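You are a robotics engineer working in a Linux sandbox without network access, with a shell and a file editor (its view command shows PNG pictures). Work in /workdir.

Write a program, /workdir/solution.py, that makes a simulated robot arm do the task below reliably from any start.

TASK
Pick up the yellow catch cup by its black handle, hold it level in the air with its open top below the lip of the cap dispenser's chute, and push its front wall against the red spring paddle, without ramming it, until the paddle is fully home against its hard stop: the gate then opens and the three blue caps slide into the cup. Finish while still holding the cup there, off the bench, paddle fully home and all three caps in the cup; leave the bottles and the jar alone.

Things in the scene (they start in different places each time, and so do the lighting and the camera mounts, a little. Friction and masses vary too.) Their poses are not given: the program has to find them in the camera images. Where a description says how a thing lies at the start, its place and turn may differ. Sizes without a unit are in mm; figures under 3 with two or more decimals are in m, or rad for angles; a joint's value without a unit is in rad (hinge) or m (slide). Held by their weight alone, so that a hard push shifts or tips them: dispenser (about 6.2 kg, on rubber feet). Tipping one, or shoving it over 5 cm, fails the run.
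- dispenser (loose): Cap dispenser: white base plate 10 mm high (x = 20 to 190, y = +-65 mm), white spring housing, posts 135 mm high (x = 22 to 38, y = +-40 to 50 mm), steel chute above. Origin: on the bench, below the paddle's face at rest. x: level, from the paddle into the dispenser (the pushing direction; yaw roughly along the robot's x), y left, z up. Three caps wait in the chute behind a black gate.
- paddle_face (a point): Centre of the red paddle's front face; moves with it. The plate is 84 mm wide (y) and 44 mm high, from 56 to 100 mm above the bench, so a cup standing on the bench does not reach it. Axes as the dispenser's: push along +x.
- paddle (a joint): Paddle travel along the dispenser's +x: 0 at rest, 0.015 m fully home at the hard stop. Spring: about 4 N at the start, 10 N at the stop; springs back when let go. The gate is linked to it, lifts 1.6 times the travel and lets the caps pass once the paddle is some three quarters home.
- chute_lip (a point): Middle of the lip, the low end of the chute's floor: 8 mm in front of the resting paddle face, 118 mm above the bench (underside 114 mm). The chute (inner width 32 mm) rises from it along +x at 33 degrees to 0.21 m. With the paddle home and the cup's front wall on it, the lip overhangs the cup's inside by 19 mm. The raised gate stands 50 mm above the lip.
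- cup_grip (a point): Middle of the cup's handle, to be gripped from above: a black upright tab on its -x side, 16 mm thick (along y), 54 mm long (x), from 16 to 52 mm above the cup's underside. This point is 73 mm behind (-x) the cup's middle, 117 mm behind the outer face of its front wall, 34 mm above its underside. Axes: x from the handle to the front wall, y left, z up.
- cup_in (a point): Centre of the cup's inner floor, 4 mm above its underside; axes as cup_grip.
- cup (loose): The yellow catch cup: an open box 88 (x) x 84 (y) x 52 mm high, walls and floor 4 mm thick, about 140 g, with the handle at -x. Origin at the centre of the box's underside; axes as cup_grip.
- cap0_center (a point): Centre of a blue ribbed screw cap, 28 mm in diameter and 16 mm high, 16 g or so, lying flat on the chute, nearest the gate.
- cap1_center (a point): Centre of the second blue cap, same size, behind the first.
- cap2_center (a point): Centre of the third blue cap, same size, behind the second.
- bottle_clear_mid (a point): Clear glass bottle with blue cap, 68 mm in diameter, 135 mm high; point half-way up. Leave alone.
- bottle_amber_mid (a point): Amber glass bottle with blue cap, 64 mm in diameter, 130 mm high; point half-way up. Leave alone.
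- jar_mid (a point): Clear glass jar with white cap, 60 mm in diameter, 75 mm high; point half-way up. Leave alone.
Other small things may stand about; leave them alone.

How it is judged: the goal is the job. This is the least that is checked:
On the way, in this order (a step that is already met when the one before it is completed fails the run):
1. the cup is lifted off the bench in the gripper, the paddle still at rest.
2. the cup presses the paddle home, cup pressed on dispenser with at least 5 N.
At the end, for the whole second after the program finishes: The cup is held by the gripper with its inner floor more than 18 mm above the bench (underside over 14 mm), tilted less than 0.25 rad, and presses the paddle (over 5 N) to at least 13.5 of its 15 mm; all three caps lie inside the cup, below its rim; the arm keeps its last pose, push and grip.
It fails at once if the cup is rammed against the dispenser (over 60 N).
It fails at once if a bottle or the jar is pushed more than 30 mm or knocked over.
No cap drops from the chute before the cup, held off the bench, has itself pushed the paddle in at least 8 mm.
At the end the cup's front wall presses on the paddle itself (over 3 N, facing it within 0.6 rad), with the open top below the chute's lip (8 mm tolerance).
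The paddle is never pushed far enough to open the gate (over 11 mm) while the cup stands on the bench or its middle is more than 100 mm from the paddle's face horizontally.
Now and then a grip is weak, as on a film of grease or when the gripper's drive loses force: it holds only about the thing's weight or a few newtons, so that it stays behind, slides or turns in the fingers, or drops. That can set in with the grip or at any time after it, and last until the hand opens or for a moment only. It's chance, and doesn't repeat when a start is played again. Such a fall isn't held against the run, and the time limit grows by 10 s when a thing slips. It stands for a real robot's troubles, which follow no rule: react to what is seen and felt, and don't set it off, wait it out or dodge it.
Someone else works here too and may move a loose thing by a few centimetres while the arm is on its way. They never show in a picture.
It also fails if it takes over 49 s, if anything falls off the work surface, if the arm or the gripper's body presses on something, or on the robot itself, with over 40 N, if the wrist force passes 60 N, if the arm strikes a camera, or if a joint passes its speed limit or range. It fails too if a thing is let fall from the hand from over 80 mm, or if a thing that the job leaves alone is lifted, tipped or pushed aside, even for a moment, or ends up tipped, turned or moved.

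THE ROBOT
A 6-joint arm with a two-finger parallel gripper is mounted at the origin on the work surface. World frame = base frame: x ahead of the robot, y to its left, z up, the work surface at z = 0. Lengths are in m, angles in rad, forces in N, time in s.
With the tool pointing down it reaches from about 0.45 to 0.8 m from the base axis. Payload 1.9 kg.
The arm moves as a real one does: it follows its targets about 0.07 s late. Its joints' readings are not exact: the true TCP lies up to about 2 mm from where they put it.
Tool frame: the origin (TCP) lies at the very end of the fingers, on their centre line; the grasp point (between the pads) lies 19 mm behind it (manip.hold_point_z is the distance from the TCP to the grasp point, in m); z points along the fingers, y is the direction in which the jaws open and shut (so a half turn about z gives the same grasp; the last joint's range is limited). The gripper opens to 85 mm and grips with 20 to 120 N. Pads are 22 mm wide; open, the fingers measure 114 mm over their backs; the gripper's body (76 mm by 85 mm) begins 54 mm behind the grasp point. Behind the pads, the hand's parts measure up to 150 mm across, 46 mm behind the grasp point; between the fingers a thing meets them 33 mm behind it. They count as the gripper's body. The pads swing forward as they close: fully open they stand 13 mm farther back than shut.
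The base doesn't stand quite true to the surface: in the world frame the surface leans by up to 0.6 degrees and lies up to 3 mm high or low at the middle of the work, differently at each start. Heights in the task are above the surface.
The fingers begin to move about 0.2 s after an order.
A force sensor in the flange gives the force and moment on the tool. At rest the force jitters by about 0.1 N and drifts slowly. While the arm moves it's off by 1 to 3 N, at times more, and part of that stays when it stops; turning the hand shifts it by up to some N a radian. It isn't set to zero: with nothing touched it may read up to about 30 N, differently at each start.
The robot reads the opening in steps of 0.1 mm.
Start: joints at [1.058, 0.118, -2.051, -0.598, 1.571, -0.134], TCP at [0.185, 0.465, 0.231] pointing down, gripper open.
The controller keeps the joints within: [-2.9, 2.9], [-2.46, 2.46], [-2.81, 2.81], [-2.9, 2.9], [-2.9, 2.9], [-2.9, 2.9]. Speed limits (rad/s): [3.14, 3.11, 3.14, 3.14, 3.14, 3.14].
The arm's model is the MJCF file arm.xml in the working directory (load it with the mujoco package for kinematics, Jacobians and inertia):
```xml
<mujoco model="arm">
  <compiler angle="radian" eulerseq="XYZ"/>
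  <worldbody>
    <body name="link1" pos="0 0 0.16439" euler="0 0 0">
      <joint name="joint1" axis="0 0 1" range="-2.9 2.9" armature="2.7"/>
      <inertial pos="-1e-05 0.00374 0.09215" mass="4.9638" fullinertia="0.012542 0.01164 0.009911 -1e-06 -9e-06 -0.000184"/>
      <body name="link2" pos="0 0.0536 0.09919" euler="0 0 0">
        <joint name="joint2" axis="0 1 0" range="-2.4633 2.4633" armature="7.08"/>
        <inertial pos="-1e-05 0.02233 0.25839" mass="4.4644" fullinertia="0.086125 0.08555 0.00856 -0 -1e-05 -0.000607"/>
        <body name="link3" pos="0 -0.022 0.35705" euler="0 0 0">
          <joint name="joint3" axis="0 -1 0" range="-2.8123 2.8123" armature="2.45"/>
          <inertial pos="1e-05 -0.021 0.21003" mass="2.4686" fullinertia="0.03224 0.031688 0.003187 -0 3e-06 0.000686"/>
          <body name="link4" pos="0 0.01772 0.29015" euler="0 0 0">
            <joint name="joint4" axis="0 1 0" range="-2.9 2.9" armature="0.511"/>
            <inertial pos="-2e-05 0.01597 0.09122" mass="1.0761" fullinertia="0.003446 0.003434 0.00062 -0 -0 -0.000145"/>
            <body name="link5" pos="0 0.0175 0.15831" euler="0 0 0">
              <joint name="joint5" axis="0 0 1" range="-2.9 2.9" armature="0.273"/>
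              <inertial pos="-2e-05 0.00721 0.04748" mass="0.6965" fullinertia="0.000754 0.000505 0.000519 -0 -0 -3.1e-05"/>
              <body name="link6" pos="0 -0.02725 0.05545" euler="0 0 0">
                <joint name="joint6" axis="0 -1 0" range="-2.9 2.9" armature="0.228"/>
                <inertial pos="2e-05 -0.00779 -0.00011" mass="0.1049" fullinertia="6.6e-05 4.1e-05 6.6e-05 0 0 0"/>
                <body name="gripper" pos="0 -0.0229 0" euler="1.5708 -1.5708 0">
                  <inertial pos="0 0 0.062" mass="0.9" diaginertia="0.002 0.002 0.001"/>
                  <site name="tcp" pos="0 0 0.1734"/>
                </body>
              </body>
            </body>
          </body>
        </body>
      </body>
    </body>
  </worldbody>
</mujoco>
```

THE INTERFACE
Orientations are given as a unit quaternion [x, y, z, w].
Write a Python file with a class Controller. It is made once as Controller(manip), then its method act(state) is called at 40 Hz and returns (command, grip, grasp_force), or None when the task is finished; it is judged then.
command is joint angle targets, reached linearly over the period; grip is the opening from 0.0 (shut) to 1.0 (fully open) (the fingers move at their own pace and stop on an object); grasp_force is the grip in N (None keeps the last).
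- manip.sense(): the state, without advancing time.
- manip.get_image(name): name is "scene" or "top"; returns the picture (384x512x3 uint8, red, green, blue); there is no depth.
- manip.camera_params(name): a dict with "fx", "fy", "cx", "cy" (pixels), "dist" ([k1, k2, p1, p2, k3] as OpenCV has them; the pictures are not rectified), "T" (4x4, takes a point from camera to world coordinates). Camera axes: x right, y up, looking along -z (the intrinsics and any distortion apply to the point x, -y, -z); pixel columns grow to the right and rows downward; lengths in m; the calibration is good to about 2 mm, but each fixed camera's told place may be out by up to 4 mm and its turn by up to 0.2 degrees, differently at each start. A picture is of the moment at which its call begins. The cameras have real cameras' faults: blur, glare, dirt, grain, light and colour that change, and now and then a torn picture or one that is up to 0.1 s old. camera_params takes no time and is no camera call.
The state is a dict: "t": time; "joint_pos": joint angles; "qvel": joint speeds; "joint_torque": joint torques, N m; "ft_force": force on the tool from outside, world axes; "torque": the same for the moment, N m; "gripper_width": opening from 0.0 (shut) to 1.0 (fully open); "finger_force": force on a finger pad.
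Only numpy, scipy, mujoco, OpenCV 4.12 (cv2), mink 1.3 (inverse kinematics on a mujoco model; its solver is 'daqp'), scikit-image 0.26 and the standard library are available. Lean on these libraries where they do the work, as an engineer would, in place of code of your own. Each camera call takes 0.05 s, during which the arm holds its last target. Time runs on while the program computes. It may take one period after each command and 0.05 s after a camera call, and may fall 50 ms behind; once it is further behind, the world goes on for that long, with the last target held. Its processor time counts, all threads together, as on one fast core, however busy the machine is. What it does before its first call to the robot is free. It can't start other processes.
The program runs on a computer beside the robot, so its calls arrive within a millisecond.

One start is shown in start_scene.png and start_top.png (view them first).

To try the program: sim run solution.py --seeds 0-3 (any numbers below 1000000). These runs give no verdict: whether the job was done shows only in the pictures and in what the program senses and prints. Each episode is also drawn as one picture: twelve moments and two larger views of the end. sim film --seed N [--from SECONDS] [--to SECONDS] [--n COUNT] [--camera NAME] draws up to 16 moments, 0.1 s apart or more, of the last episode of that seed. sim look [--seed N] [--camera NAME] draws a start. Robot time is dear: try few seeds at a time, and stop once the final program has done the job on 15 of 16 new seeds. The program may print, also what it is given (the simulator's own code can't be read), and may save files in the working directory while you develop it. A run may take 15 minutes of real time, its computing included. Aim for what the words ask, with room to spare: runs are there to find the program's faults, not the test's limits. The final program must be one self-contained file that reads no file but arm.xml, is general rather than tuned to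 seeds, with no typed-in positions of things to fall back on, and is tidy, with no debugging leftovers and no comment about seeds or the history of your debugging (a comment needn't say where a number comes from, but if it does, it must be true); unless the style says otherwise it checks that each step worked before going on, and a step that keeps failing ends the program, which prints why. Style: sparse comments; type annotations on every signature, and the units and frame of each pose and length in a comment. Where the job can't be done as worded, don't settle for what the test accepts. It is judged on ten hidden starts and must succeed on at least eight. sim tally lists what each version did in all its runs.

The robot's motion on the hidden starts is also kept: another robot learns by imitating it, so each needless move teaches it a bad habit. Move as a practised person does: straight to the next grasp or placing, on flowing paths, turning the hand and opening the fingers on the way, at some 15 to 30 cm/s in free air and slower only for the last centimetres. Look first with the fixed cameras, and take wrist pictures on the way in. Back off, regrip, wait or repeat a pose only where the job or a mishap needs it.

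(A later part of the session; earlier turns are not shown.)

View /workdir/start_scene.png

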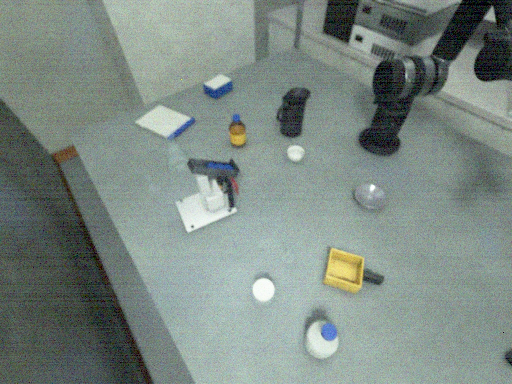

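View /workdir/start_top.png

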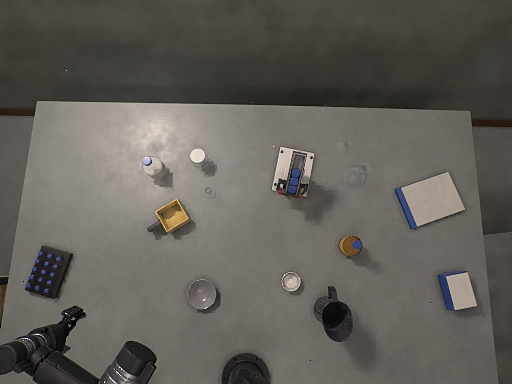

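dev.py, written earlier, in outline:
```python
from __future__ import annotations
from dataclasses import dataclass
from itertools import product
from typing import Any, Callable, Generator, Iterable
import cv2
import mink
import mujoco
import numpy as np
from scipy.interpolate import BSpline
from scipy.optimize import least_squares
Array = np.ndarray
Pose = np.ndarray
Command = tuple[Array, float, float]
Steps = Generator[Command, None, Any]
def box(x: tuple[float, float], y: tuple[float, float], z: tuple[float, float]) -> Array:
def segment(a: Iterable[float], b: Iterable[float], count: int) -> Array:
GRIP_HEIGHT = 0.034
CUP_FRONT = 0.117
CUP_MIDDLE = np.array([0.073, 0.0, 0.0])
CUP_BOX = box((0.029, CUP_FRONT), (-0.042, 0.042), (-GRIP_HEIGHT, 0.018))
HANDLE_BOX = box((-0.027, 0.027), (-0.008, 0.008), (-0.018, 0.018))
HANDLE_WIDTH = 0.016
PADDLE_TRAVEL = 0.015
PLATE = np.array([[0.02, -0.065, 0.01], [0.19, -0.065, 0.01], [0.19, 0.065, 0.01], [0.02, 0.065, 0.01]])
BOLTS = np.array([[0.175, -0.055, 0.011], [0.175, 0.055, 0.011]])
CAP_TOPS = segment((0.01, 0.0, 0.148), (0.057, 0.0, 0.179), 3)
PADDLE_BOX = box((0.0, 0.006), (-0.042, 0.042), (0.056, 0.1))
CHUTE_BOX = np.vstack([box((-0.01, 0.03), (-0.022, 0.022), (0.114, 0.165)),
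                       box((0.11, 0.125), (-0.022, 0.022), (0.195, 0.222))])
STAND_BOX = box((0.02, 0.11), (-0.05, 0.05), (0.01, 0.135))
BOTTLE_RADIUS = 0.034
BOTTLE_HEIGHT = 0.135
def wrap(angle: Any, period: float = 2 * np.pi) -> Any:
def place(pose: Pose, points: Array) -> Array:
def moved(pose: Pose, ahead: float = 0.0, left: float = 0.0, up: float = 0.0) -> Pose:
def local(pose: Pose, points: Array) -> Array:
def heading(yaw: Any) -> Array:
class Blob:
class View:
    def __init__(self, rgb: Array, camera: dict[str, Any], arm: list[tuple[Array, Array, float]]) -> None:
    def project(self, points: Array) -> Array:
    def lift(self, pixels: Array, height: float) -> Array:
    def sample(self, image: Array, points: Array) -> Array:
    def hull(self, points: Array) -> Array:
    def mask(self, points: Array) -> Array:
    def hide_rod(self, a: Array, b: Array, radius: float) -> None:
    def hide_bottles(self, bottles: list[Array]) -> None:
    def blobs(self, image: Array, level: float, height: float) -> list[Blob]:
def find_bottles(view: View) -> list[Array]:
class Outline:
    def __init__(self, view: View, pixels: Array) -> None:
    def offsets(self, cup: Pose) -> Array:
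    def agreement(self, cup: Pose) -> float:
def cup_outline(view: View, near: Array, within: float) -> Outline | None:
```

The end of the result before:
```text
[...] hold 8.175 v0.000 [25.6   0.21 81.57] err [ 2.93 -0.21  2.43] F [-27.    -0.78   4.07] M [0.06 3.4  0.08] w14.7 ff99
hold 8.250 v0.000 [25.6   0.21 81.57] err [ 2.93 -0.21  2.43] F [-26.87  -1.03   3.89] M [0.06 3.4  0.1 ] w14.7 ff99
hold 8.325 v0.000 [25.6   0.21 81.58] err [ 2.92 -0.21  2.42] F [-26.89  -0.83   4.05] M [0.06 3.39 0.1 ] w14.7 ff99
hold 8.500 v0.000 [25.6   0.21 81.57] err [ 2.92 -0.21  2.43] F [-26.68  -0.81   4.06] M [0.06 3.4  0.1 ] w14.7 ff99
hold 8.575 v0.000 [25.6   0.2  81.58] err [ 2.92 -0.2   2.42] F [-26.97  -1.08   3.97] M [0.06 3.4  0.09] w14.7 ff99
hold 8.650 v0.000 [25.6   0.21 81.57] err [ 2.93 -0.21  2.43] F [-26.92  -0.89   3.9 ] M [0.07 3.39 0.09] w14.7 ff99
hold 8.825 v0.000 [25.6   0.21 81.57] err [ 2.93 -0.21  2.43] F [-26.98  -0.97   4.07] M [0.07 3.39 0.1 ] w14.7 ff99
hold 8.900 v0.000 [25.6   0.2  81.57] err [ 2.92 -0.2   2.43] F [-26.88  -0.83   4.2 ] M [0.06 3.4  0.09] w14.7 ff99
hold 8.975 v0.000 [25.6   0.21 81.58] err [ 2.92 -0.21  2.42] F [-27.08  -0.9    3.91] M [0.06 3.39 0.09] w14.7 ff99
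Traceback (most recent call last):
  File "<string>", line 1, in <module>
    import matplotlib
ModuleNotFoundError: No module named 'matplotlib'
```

```bash
cd /workdir; cat > t3.py <<'E'
import pickle,glob,time
from dev import *
np.set_printoptions(suppress=True,linewidth=200,precision=3)
arm=Arm(.0187);tiles=[]
for f in sorted(glob.glob('logs/*.pkl')):
    L,ims,cams,cup,disp,B=pickle.load(open(f,'rb'));print(f)
    for j,(ph,n,st,im,p) in enumerate(ims[:-4]):
        v=View(im,cams[n],arm.rods(st['joint_pos'],st['gripper_width']*STROKE)); v.hide_bottles(B)
        h=arm.hand(st['joint_pos']);h[3]=p[3]+wrap(h[3]-p[3],np.pi)
        t0=time.process_time()
        if ph in('start','reach'):
            o=cup_outline(v,place(cup,CUP_MIDDLE)[0],.08); c=cup
            if o: m,a=fit_standing([o],np.r_[place(cup,CUP_MIDDLE)[0,:2],cup[3]]); c=standing(m); r=(c-cup,a,len(o.points))
            else: r=None
        else:
            d0=fit_dispenser(v,disp)
            v.hidden|=cv2.dilate(v.mask(place(disp,CHUTE_BOX))|v.mask(place(disp,STAND_BOX))|v.mask(place(disp,PADDLE_BOX)),np.ones((5,5),np.uint8))
            o=cup_outline(v,place(h,CUP_MIDDLE)[0],.1); c=h
            po=lambda x: moved(h,*x[:3])+(0,0,0,0,x[3])
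            if o: x=fit_cup([o],po,np.zeros(4),np.array([.008,.005,.003,.3])); c=po(x); r=(x,o.agreement(c),len(o.points),(d0[0]-disp)[[0,1,3]],round(d0[1],2))
            else: r=None
        print(ph,n,'%.2f z%.3f'%(st['t'],h[2]),r,'%.3f'%(time.process_time()-t0))
        if j>=5 and (ph!='hold' or j>=len(ims)-6) and j%1==0:
            I=cv2.resize(im,None,fx=2,fy=2,interpolation=cv2.INTER_CUBIC)
            cs,_=cv2.findContours(cv2.resize(v.hidden,None,fx=2,fy=2),cv2.RETR_LIST,cv2.CHAIN_APPROX_NONE);cv2.drawContours(I,cs,-1,(0,255,255),1)
            cv2.polylines(I,[np.int32((v.hull(place(c,CUP_BOX))+.5)*2-.5)],True,(255,0,0),1)
            tiles.append(cv2.getRectSubPix(I,(260,260),tuple(map(float,v.project(c[:3])*2))))
tiles+=[tiles[0]*0]*(-len(tiles)%7)
cv2.imwrite('pics/z.png',np.vstack([np.hstack(tiles[r:r+7]) for r in range(0,len(tiles),7)])[...,::-1])
E
python t3.py
```

View /workdir/pics/z.png

```text
logs/0.42_0.29.pkl
start top 0.00 z0.249 (array([ 0.001,  0.002,  0.   , -0.034,  0.   ]), 0.8876404494382022, 89) 0.011
start scene 0.05 z0.249 (array([-0.   , -0.001,  0.   ,  0.013,  0.   ]), 1.0, 109) 0.008
reach scene 0.47 z0.244 (array([-0.   , -0.001,  0.   ,  0.011,  0.   ]), 1.0, 109) 0.008
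reach top 0.82 z0.216 (array([-0.005,  0.   ,  0.   , -0.007,  0.   ]), 1.0, 90) 0.009
reach scene 1.18 z0.190 (array([-0.001, -0.001,  0.   ,  0.016,  0.   ]), 1.0, 109) 0.009
reach top 1.52 z0.165 (array([ 0.001,  0.002,  0.   , -0.04 ,  0.   ]), 0.7752808988764044, 89) 0.010
reach scene 1.88 z0.137 (array([-0.   , -0.001,  0.   ,  0.013,  0.   ]), 1.0, 109) 0.009
reach top 2.23 z0.086 (array([-0.003, -0.001,  0.   ,  0.007,  0.   ]), 1.0, 91) 0.010
reach scene 2.58 z0.043 (array([0.001, 0.   , 0.   , 0.003, 0.   ]), 0.9803921568627451, 102) 0.009
carry scene 3.77 z0.054 (array([ 0.   , -0.007, -0.014,  0.018]), 0.9207920792079208, 101, array([ 0.009,  0.007, -0.036]), 0.73) 0.018
carry top 4.12 z0.122 (array([-0.01 ,  0.006, -0.066,  0.35 ]), 1.0, 77, array([0., 0., 0.]), 1.13) 0.021
carry scene 4.47 z0.124 (array([ 0.002, -0.032, -0.042,  0.011]), 0.8762886597938144, 97, array([ 0.009,  0.007, -0.036]), 0.73) 0.020
carry top 4.83 z0.123 (array([ 0.003,  0.003, -0.001,  0.445]), 0.6666666666666666, 57, array([0., 0., 0.]), 1.16) 0.021
carry scene 5.17 z0.111 (array([ 0.   , -0.032, -0.033, -0.01 ]), 0.967741935483871, 93, array([ 0.009,  0.007, -0.036]), 0.71) 0.020
carry top 5.53 z0.084 (array([-0.001, -0.005, -0.   ,  0.339]), 0.7111111111111111, 45, array([0., 0., 0.]), 1.01) 0.021
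hold top 8.50 z0.082 None 0.010
hold scene 8.55 z0.082 (array([ 0.004,  0.003, -0.002,  0.004]), 0.6067415730337079, 89, array([ 0.008,  0.005, -0.016]), 0.58) 0.019
hold top 8.85 z0.082 None 0.009
hold scene 8.90 z0.082 (array([ 0.004,  0.002, -0.001,  0.013]), 0.6022727272727273, 88, array([ 0.008,  0.005, -0.016]), 0.58) 0.020
logs/0.49_0.04.pkl
start top 0.00 z0.249 (array([-0.   ,  0.003,  0.   ,  0.004,  0.   ]), 1.0, 85) 0.008
start scene 0.05 z0.249 (array([ 0.   , -0.003,  0.   , -0.003,  0.   ]), 1.0, 110) 0.008
reach scene 0.47 z0.243 (array([ 0.   , -0.003,  0.   , -0.003,  0.   ]), 1.0, 110) 0.008
reach top 0.82 z0.218 (array([-0.001,  0.003,  0.   ,  0.004,  0.   ]), 1.0, 86) 0.007
reach scene 1.18 z0.197 (array([ 0.001, -0.004,  0.   ,  0.005,  0.   ]), 1.0, 110) 0.007
reach top 1.52 z0.176 (array([-0.   ,  0.004,  0.   ,  0.005,  0.   ]), 0.9880952380952381, 84) 0.008
reach scene 1.88 z0.152 (array([ 0.001, -0.004,  0.   ,  0.02 ,  0.   ]), 0.963302752293578, 109) 0.009
reach top 2.23 z0.125 (array([0.   , 0.002, 0.   , 0.018, 0.   ]), 0.980392156862745, 51) 0.008
reach scene 2.58 z0.069 (array([ 0.   , -0.001,  0.   , -0.018,  0.   ]), 0.944954128440367, 109) 0.008
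reach top 2.92 z0.038 (array([0.001, 0.   , 0.   , 0.033, 0.   ]), 1.0, 47) 0.008
carry scene 4.05 z0.053 (array([-0.002, -0.002, -0.001,  0.074]), 0.9574468085106383, 94, array([ 0.005, -0.001, -0.016]), 1.15) 0.018
carry top 4.40 z0.126 (array([-0.001,  0.004,  0.   , -0.195]), 1.0, 50, array([0., 0., 0.]), 1.55) 0.019
carry scene 4.75 z0.111 (array([-0.012, -0.013, -0.022,  0.012]), 0.9484536082474226, 97, array([ 0.005, -0.001, -0.02 ]), 1.2) 0.021
hold top 7.97 z0.082 None 0.010
hold scene 8.03 z0.082 (array([ 0.   , -0.   , -0.003,  0.055]), 0.5679012345679012, 81, array([ 0.005, -0.001, -0.016]), 0.81) 0.021
hold top 8.32 z0.082 None 0.010
hold scene 8.38 z0.082 (array([-0.   , -0.001, -0.004,  0.045]), 0.5581395348837209, 86, array([ 0.005, -0.001, -0.016]), 0.81) 0.021
logs/0.53_0.32.pkl
start top 0.00 z0.249 (array([0.01 , 0.002, 0.   , 0.036, 0.   ]), 0.8829787234042553, 94) 0.017
start scene 0.05 z0.249 (array([-0.006, -0.001,  0.   , -0.022,  0.   ]), 0.9922480620155039, 129) 0.011
reach scene 0.48 z0.244 (array([-0.006, -0.001,  0.   , -0.034,  0.   ]), 0.8721804511278195, 133) 0.010
reach top 0.83 z0.213 (array([0.01 , 0.002, 0.   , 0.04 , 0.   ]), 0.881720430107527, 93) 0.011
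reach scene 1.18 z0.183 (array([-0.006, -0.001,  0.   , -0.027,  0.   ]), 0.946969696969697, 132) 0.010
reach top 1.53 z0.157 (array([0.009, 0.002, 0.   , 0.043, 0.   ]), 0.881720430107527, 93) 0.012
reach scene 1.88 z0.126 (array([-0.005, -0.002,  0.   , -0.017,  0.   ]), 0.9615384615384616, 130) 0.009
reach top 2.23 z0.067 (array([0.011, 0.004, 0.   , 0.023, 0.   ]), 0.7714285714285715, 70) 0.012
reach scene 2.58 z0.037 (array([-0.006, -0.003,  0.   , -0.004,  0.   ]), 0.8984375, 128) 0.011
carry scene 3.71 z0.054 (array([-0.009, -0.007, -0.014,  0.024]), 0.9829059829059829, 117, array([-0.008, -0.002, -0.004]), 1.01) 0.019
carry top 4.06 z0.119 (array([ 0.019,  0.028, -0.072, -0.071]), 0.9166666666666666, 72, array([0., 0., 0.]), 1.49) 0.023
carry scene 4.41 z0.124 (array([-0.007, -0.008,  0.001,  0.12 ]), 0.7, 120, array([-0.008, -0.002, -0.002]), 1.04) 0.022
carry top 4.76 z0.124 (array([0.006, 0.005, 0.   , 0.14 ]), 0.7397260273972602, 73, array([ 0.   ,  0.001, -0.004]), 1.48) 0.020
carry scene 5.11 z0.122 (array([-0.006, -0.001,  0.002, -0.072]), 0.8736842105263158, 95, array([-0.008, -0.002, -0.006]), 1.05) 0.021
carry top 5.46 z0.113 (array([ 0.004,  0.   ,  0.   , -0.32 ]), 1.0, 68, array([ 0.   ,  0.001, -0.004]), 1.48) 0.021
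carry scene 5.81 z0.088 (array([-0.01 , -0.004, -0.   , -0.03 ]), 0.7692307692307693, 78, array([-0.008, -0.001, -0.006]), 1.03) 0.020
hold top 8.38 z0.082 None 0.010
hold scene 8.43 z0.082 (array([ 0.002, -0.018, -0.   ,  0.324]), 0.4084507042253521, 71, array([-0.008, -0.   , -0.012]), 0.67) 0.023
hold top 8.73 z0.082 None 0.010
hold scene 8.78 z0.082 (array([-0.002, -0.005, -0.   ,  0.004]), 0.5454545454545454, 66, array([-0.007, -0.001, -0.006]), 0.63) 0.022
```

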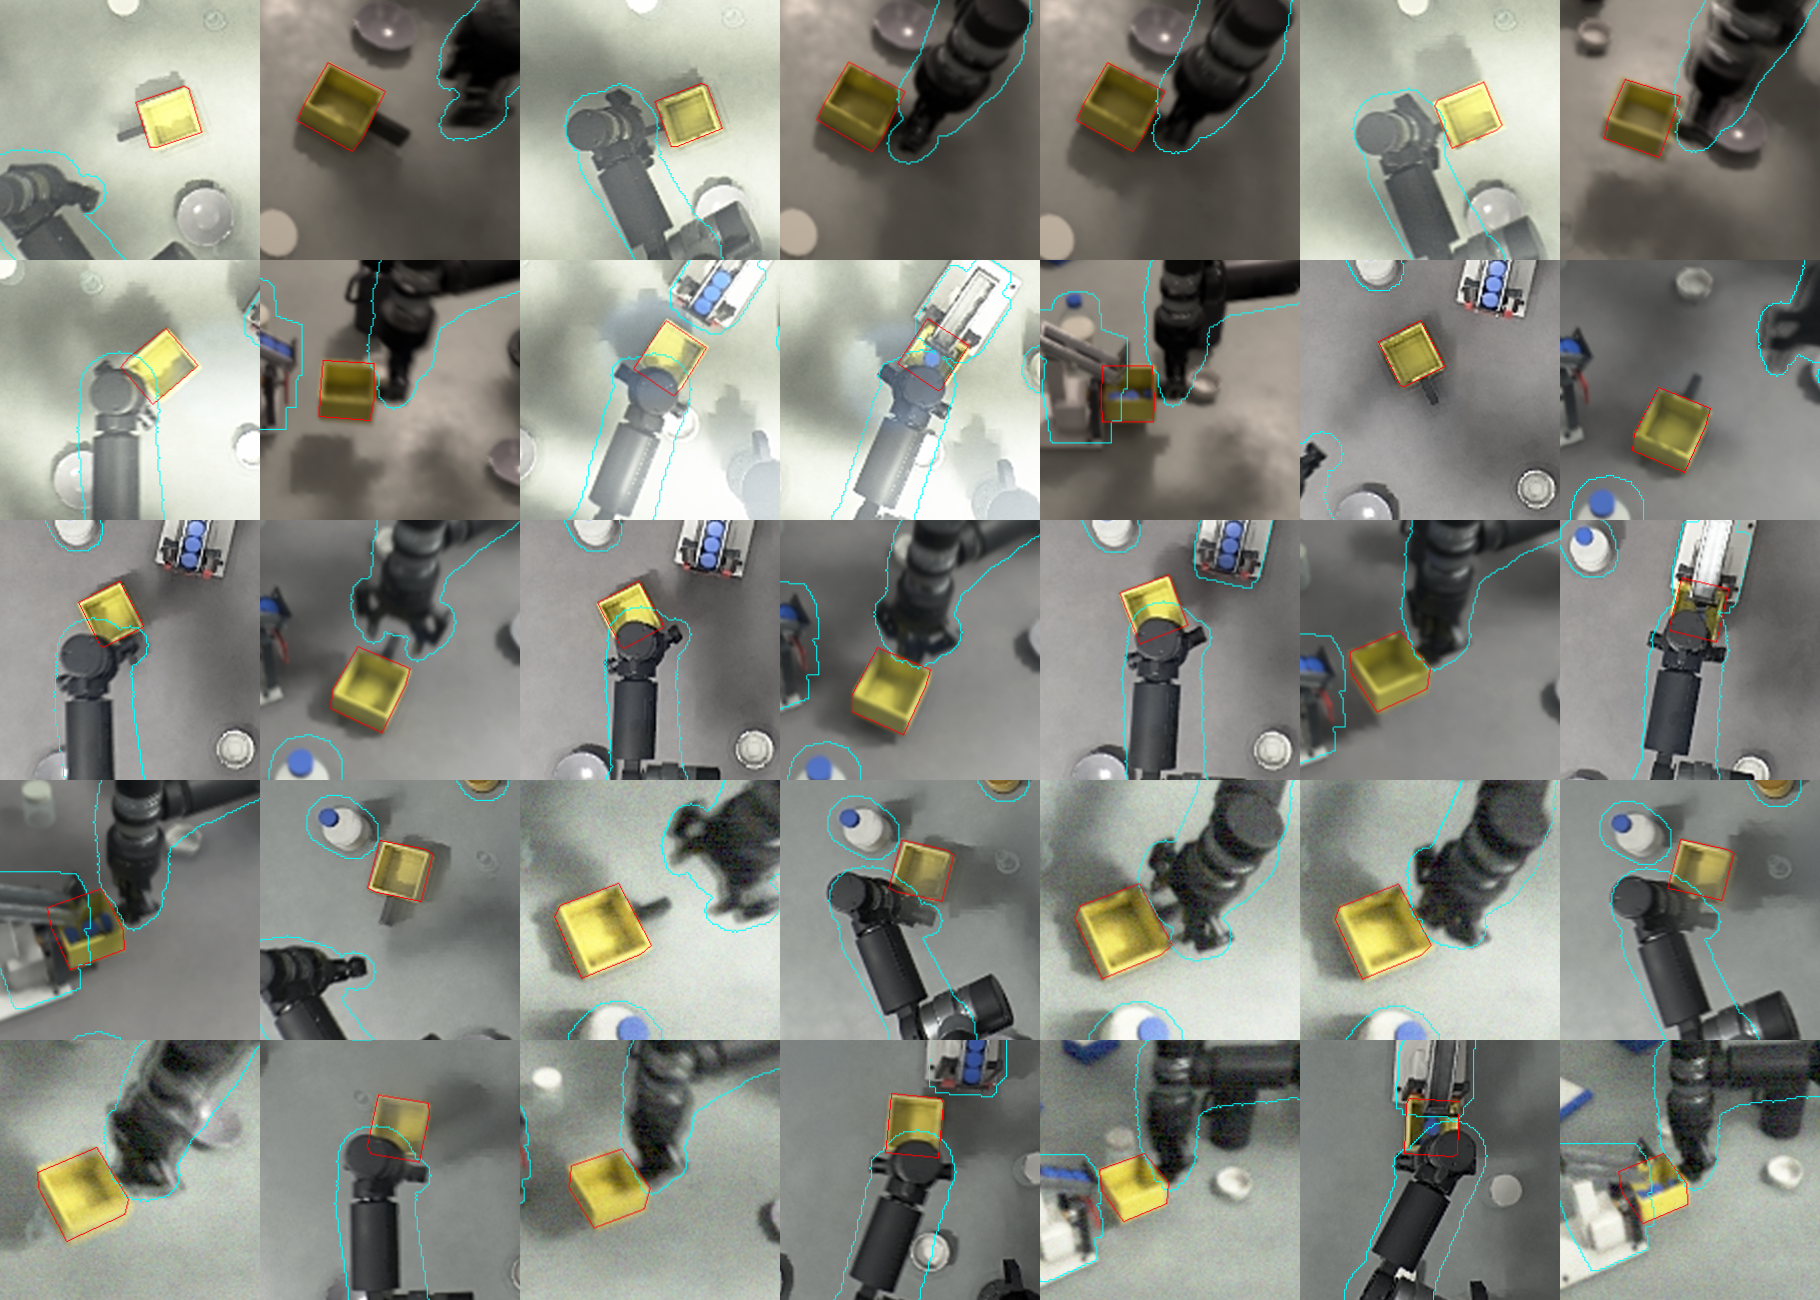

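```bash
cd /workdir; cat > t4.py <<'E'
import pickle
from dev import *
D=[pickle.load(open(f'data/{k}.pkl','rb')) for k in range(12)]
rows=[]
for xy in ((0.59,0.14),(0.24,0.13),(0.2,-0.29)):
  t=[]
  for k in (7,8,11):
    d=D[k];im=np.mean(d['scene'],0).astype(np.uint8);v=View(im,d['scene_p'],[]);vt=View(d['top'][0],d['top_p'],[])
    if xy[0]>.5: p=vt.lift(np.array({7:(215,188),8:(206,188),11:(206,182)}[k]),.02)[0,:2]
    elif xy[1]>0: p=vt.lift(np.array({7:(207,290),8:(196,286),11:(200,278)}[k]),.03)[0,:2]
    else: p=vt.lift(np.array({7:(335,306),8:(324,302),11:(323,291)}[k]),.0)[0,:2]
    c=v.project(np.r_[p,.04]);I=cv2.resize(cv2.getRectSubPix(im,(80,80),tuple(map(float,c))),None,fx=6,fy=6,interpolation=cv2.INTER_CUBIC)
    if xy[0]>.5: I=np.clip((I.astype(float)-np.median(I))*4+128,0,255).astype(np.uint8)
    for z in np.arange(0,.25 if xy[1]<0 else .11,.025): cv2.circle(I,np.int32((v.project(np.r_[p,z])-c+40)*6).tolist(),2,(255,0,0),-1)
    t.append(I);print(p)
  rows.append(np.hstack(t))
cv2.imwrite('pics/z.png',np.vstack(rows)[...,::-1])
T=[]
for d in D:
    v=View(d['top'][0],d['top_p'],[])
    g=cv2.GaussianBlur(v.light,(0,0),1)
    h=cv2.morphologyEx(g,cv2.MORPH_TOPHAT,np.ones((25,25),np.uint8))
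    g8=np.uint8(np.clip(g*80+160,0,255)); h=(g8.astype(np.float32)-cv2.medianBlur(g8,41))/80
    T.append(np.dstack([np.clip(h*600,0,255)]*2+[(h>.15)*255])[90:340,90:420].astype(np.uint8))
cv2.imwrite('pics/c.png',np.vstack([np.hstack(T[r*4:r*4+4]) for r in range(3)]))
E
python t4.py
```

View /workdir/pics/z.png

View /workdir/pics/c.png

```text
[0.62300191 0.14342318]
[0.62130643 0.14184366]
[0.6222714  0.14856213]
[0.26209162 0.15131004]
[0.27447891 0.15980952]
[0.27551681 0.15380928]
[ 0.21857811 -0.29303938]
[ 0.22435663 -0.29282357]
[ 0.23613652 -0.28918876]
```

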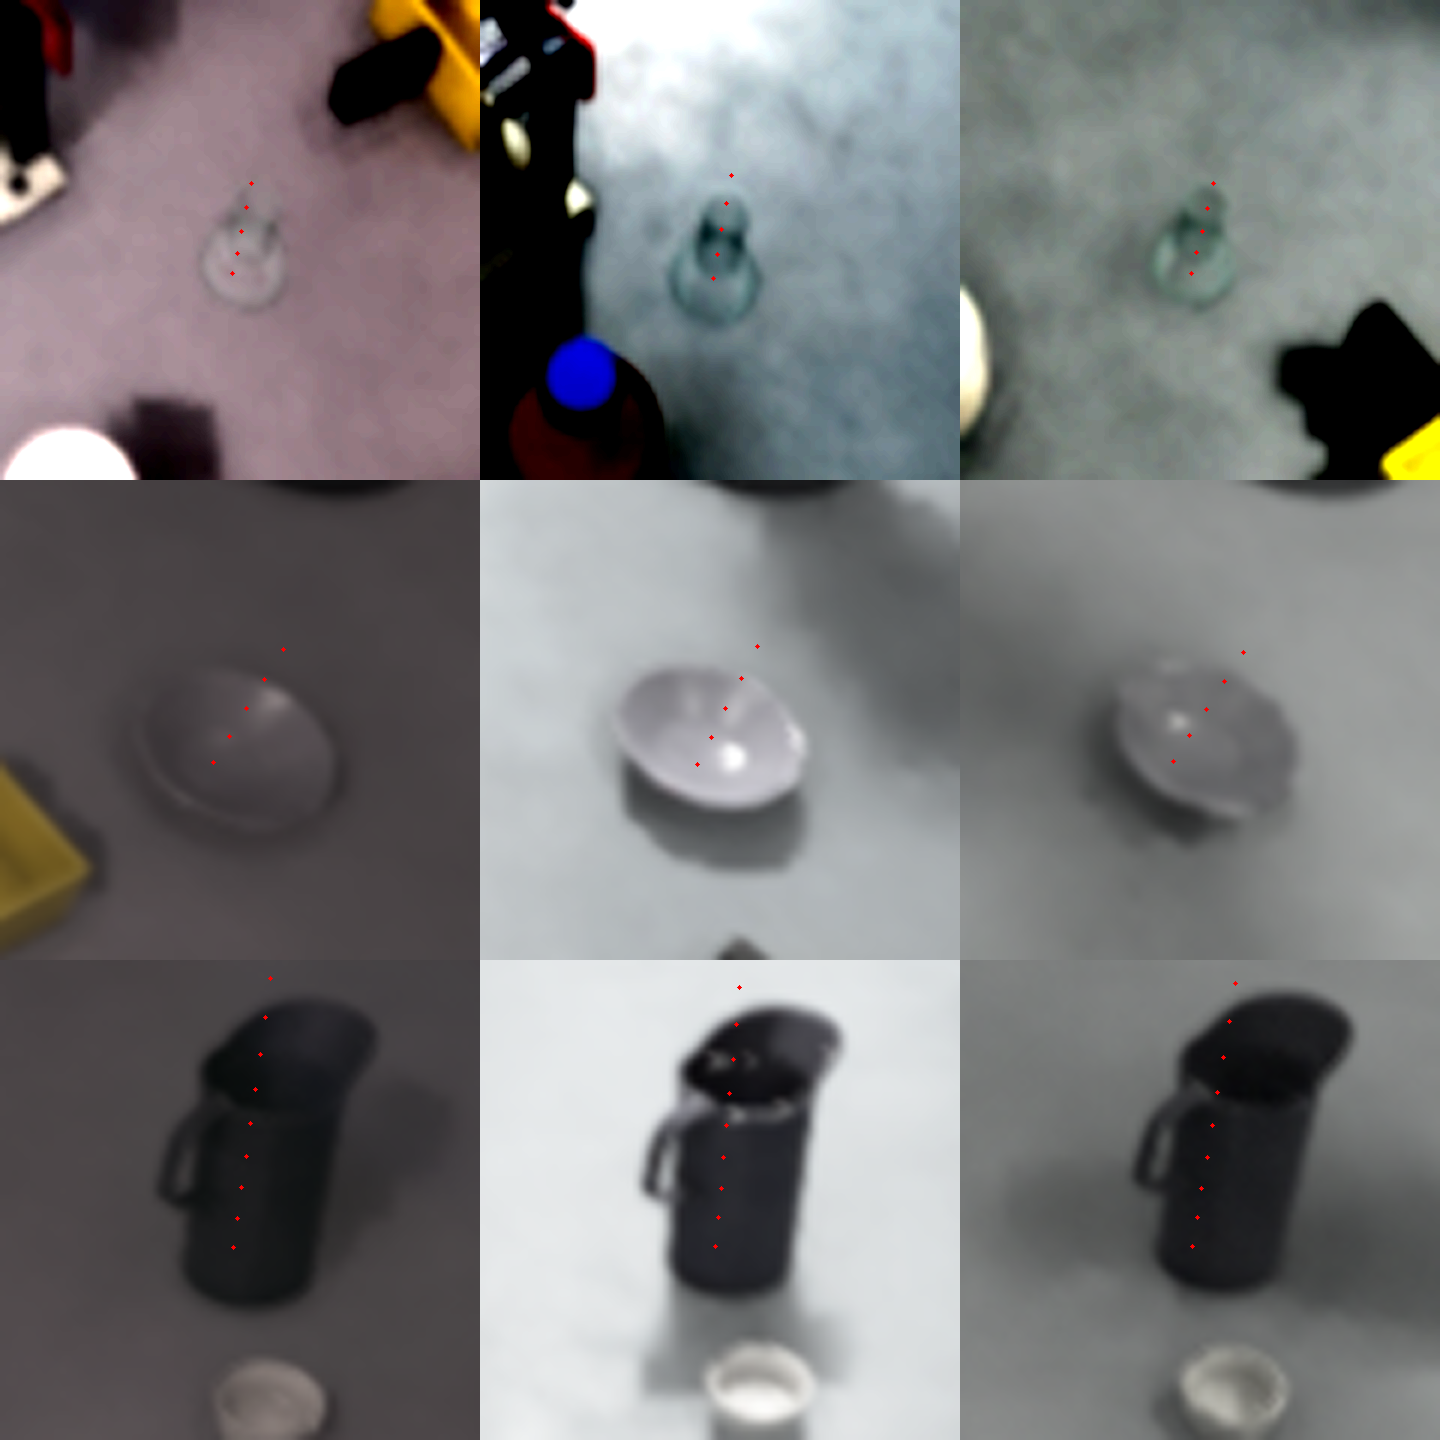

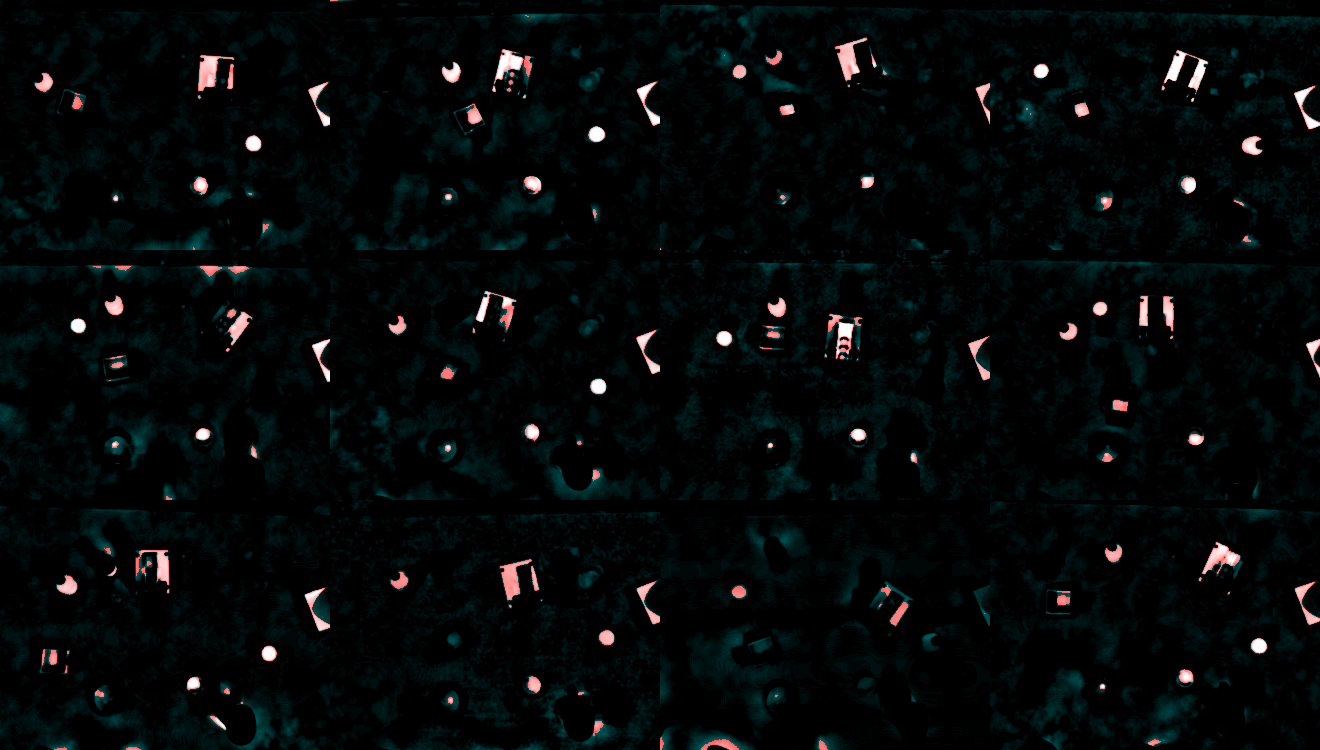

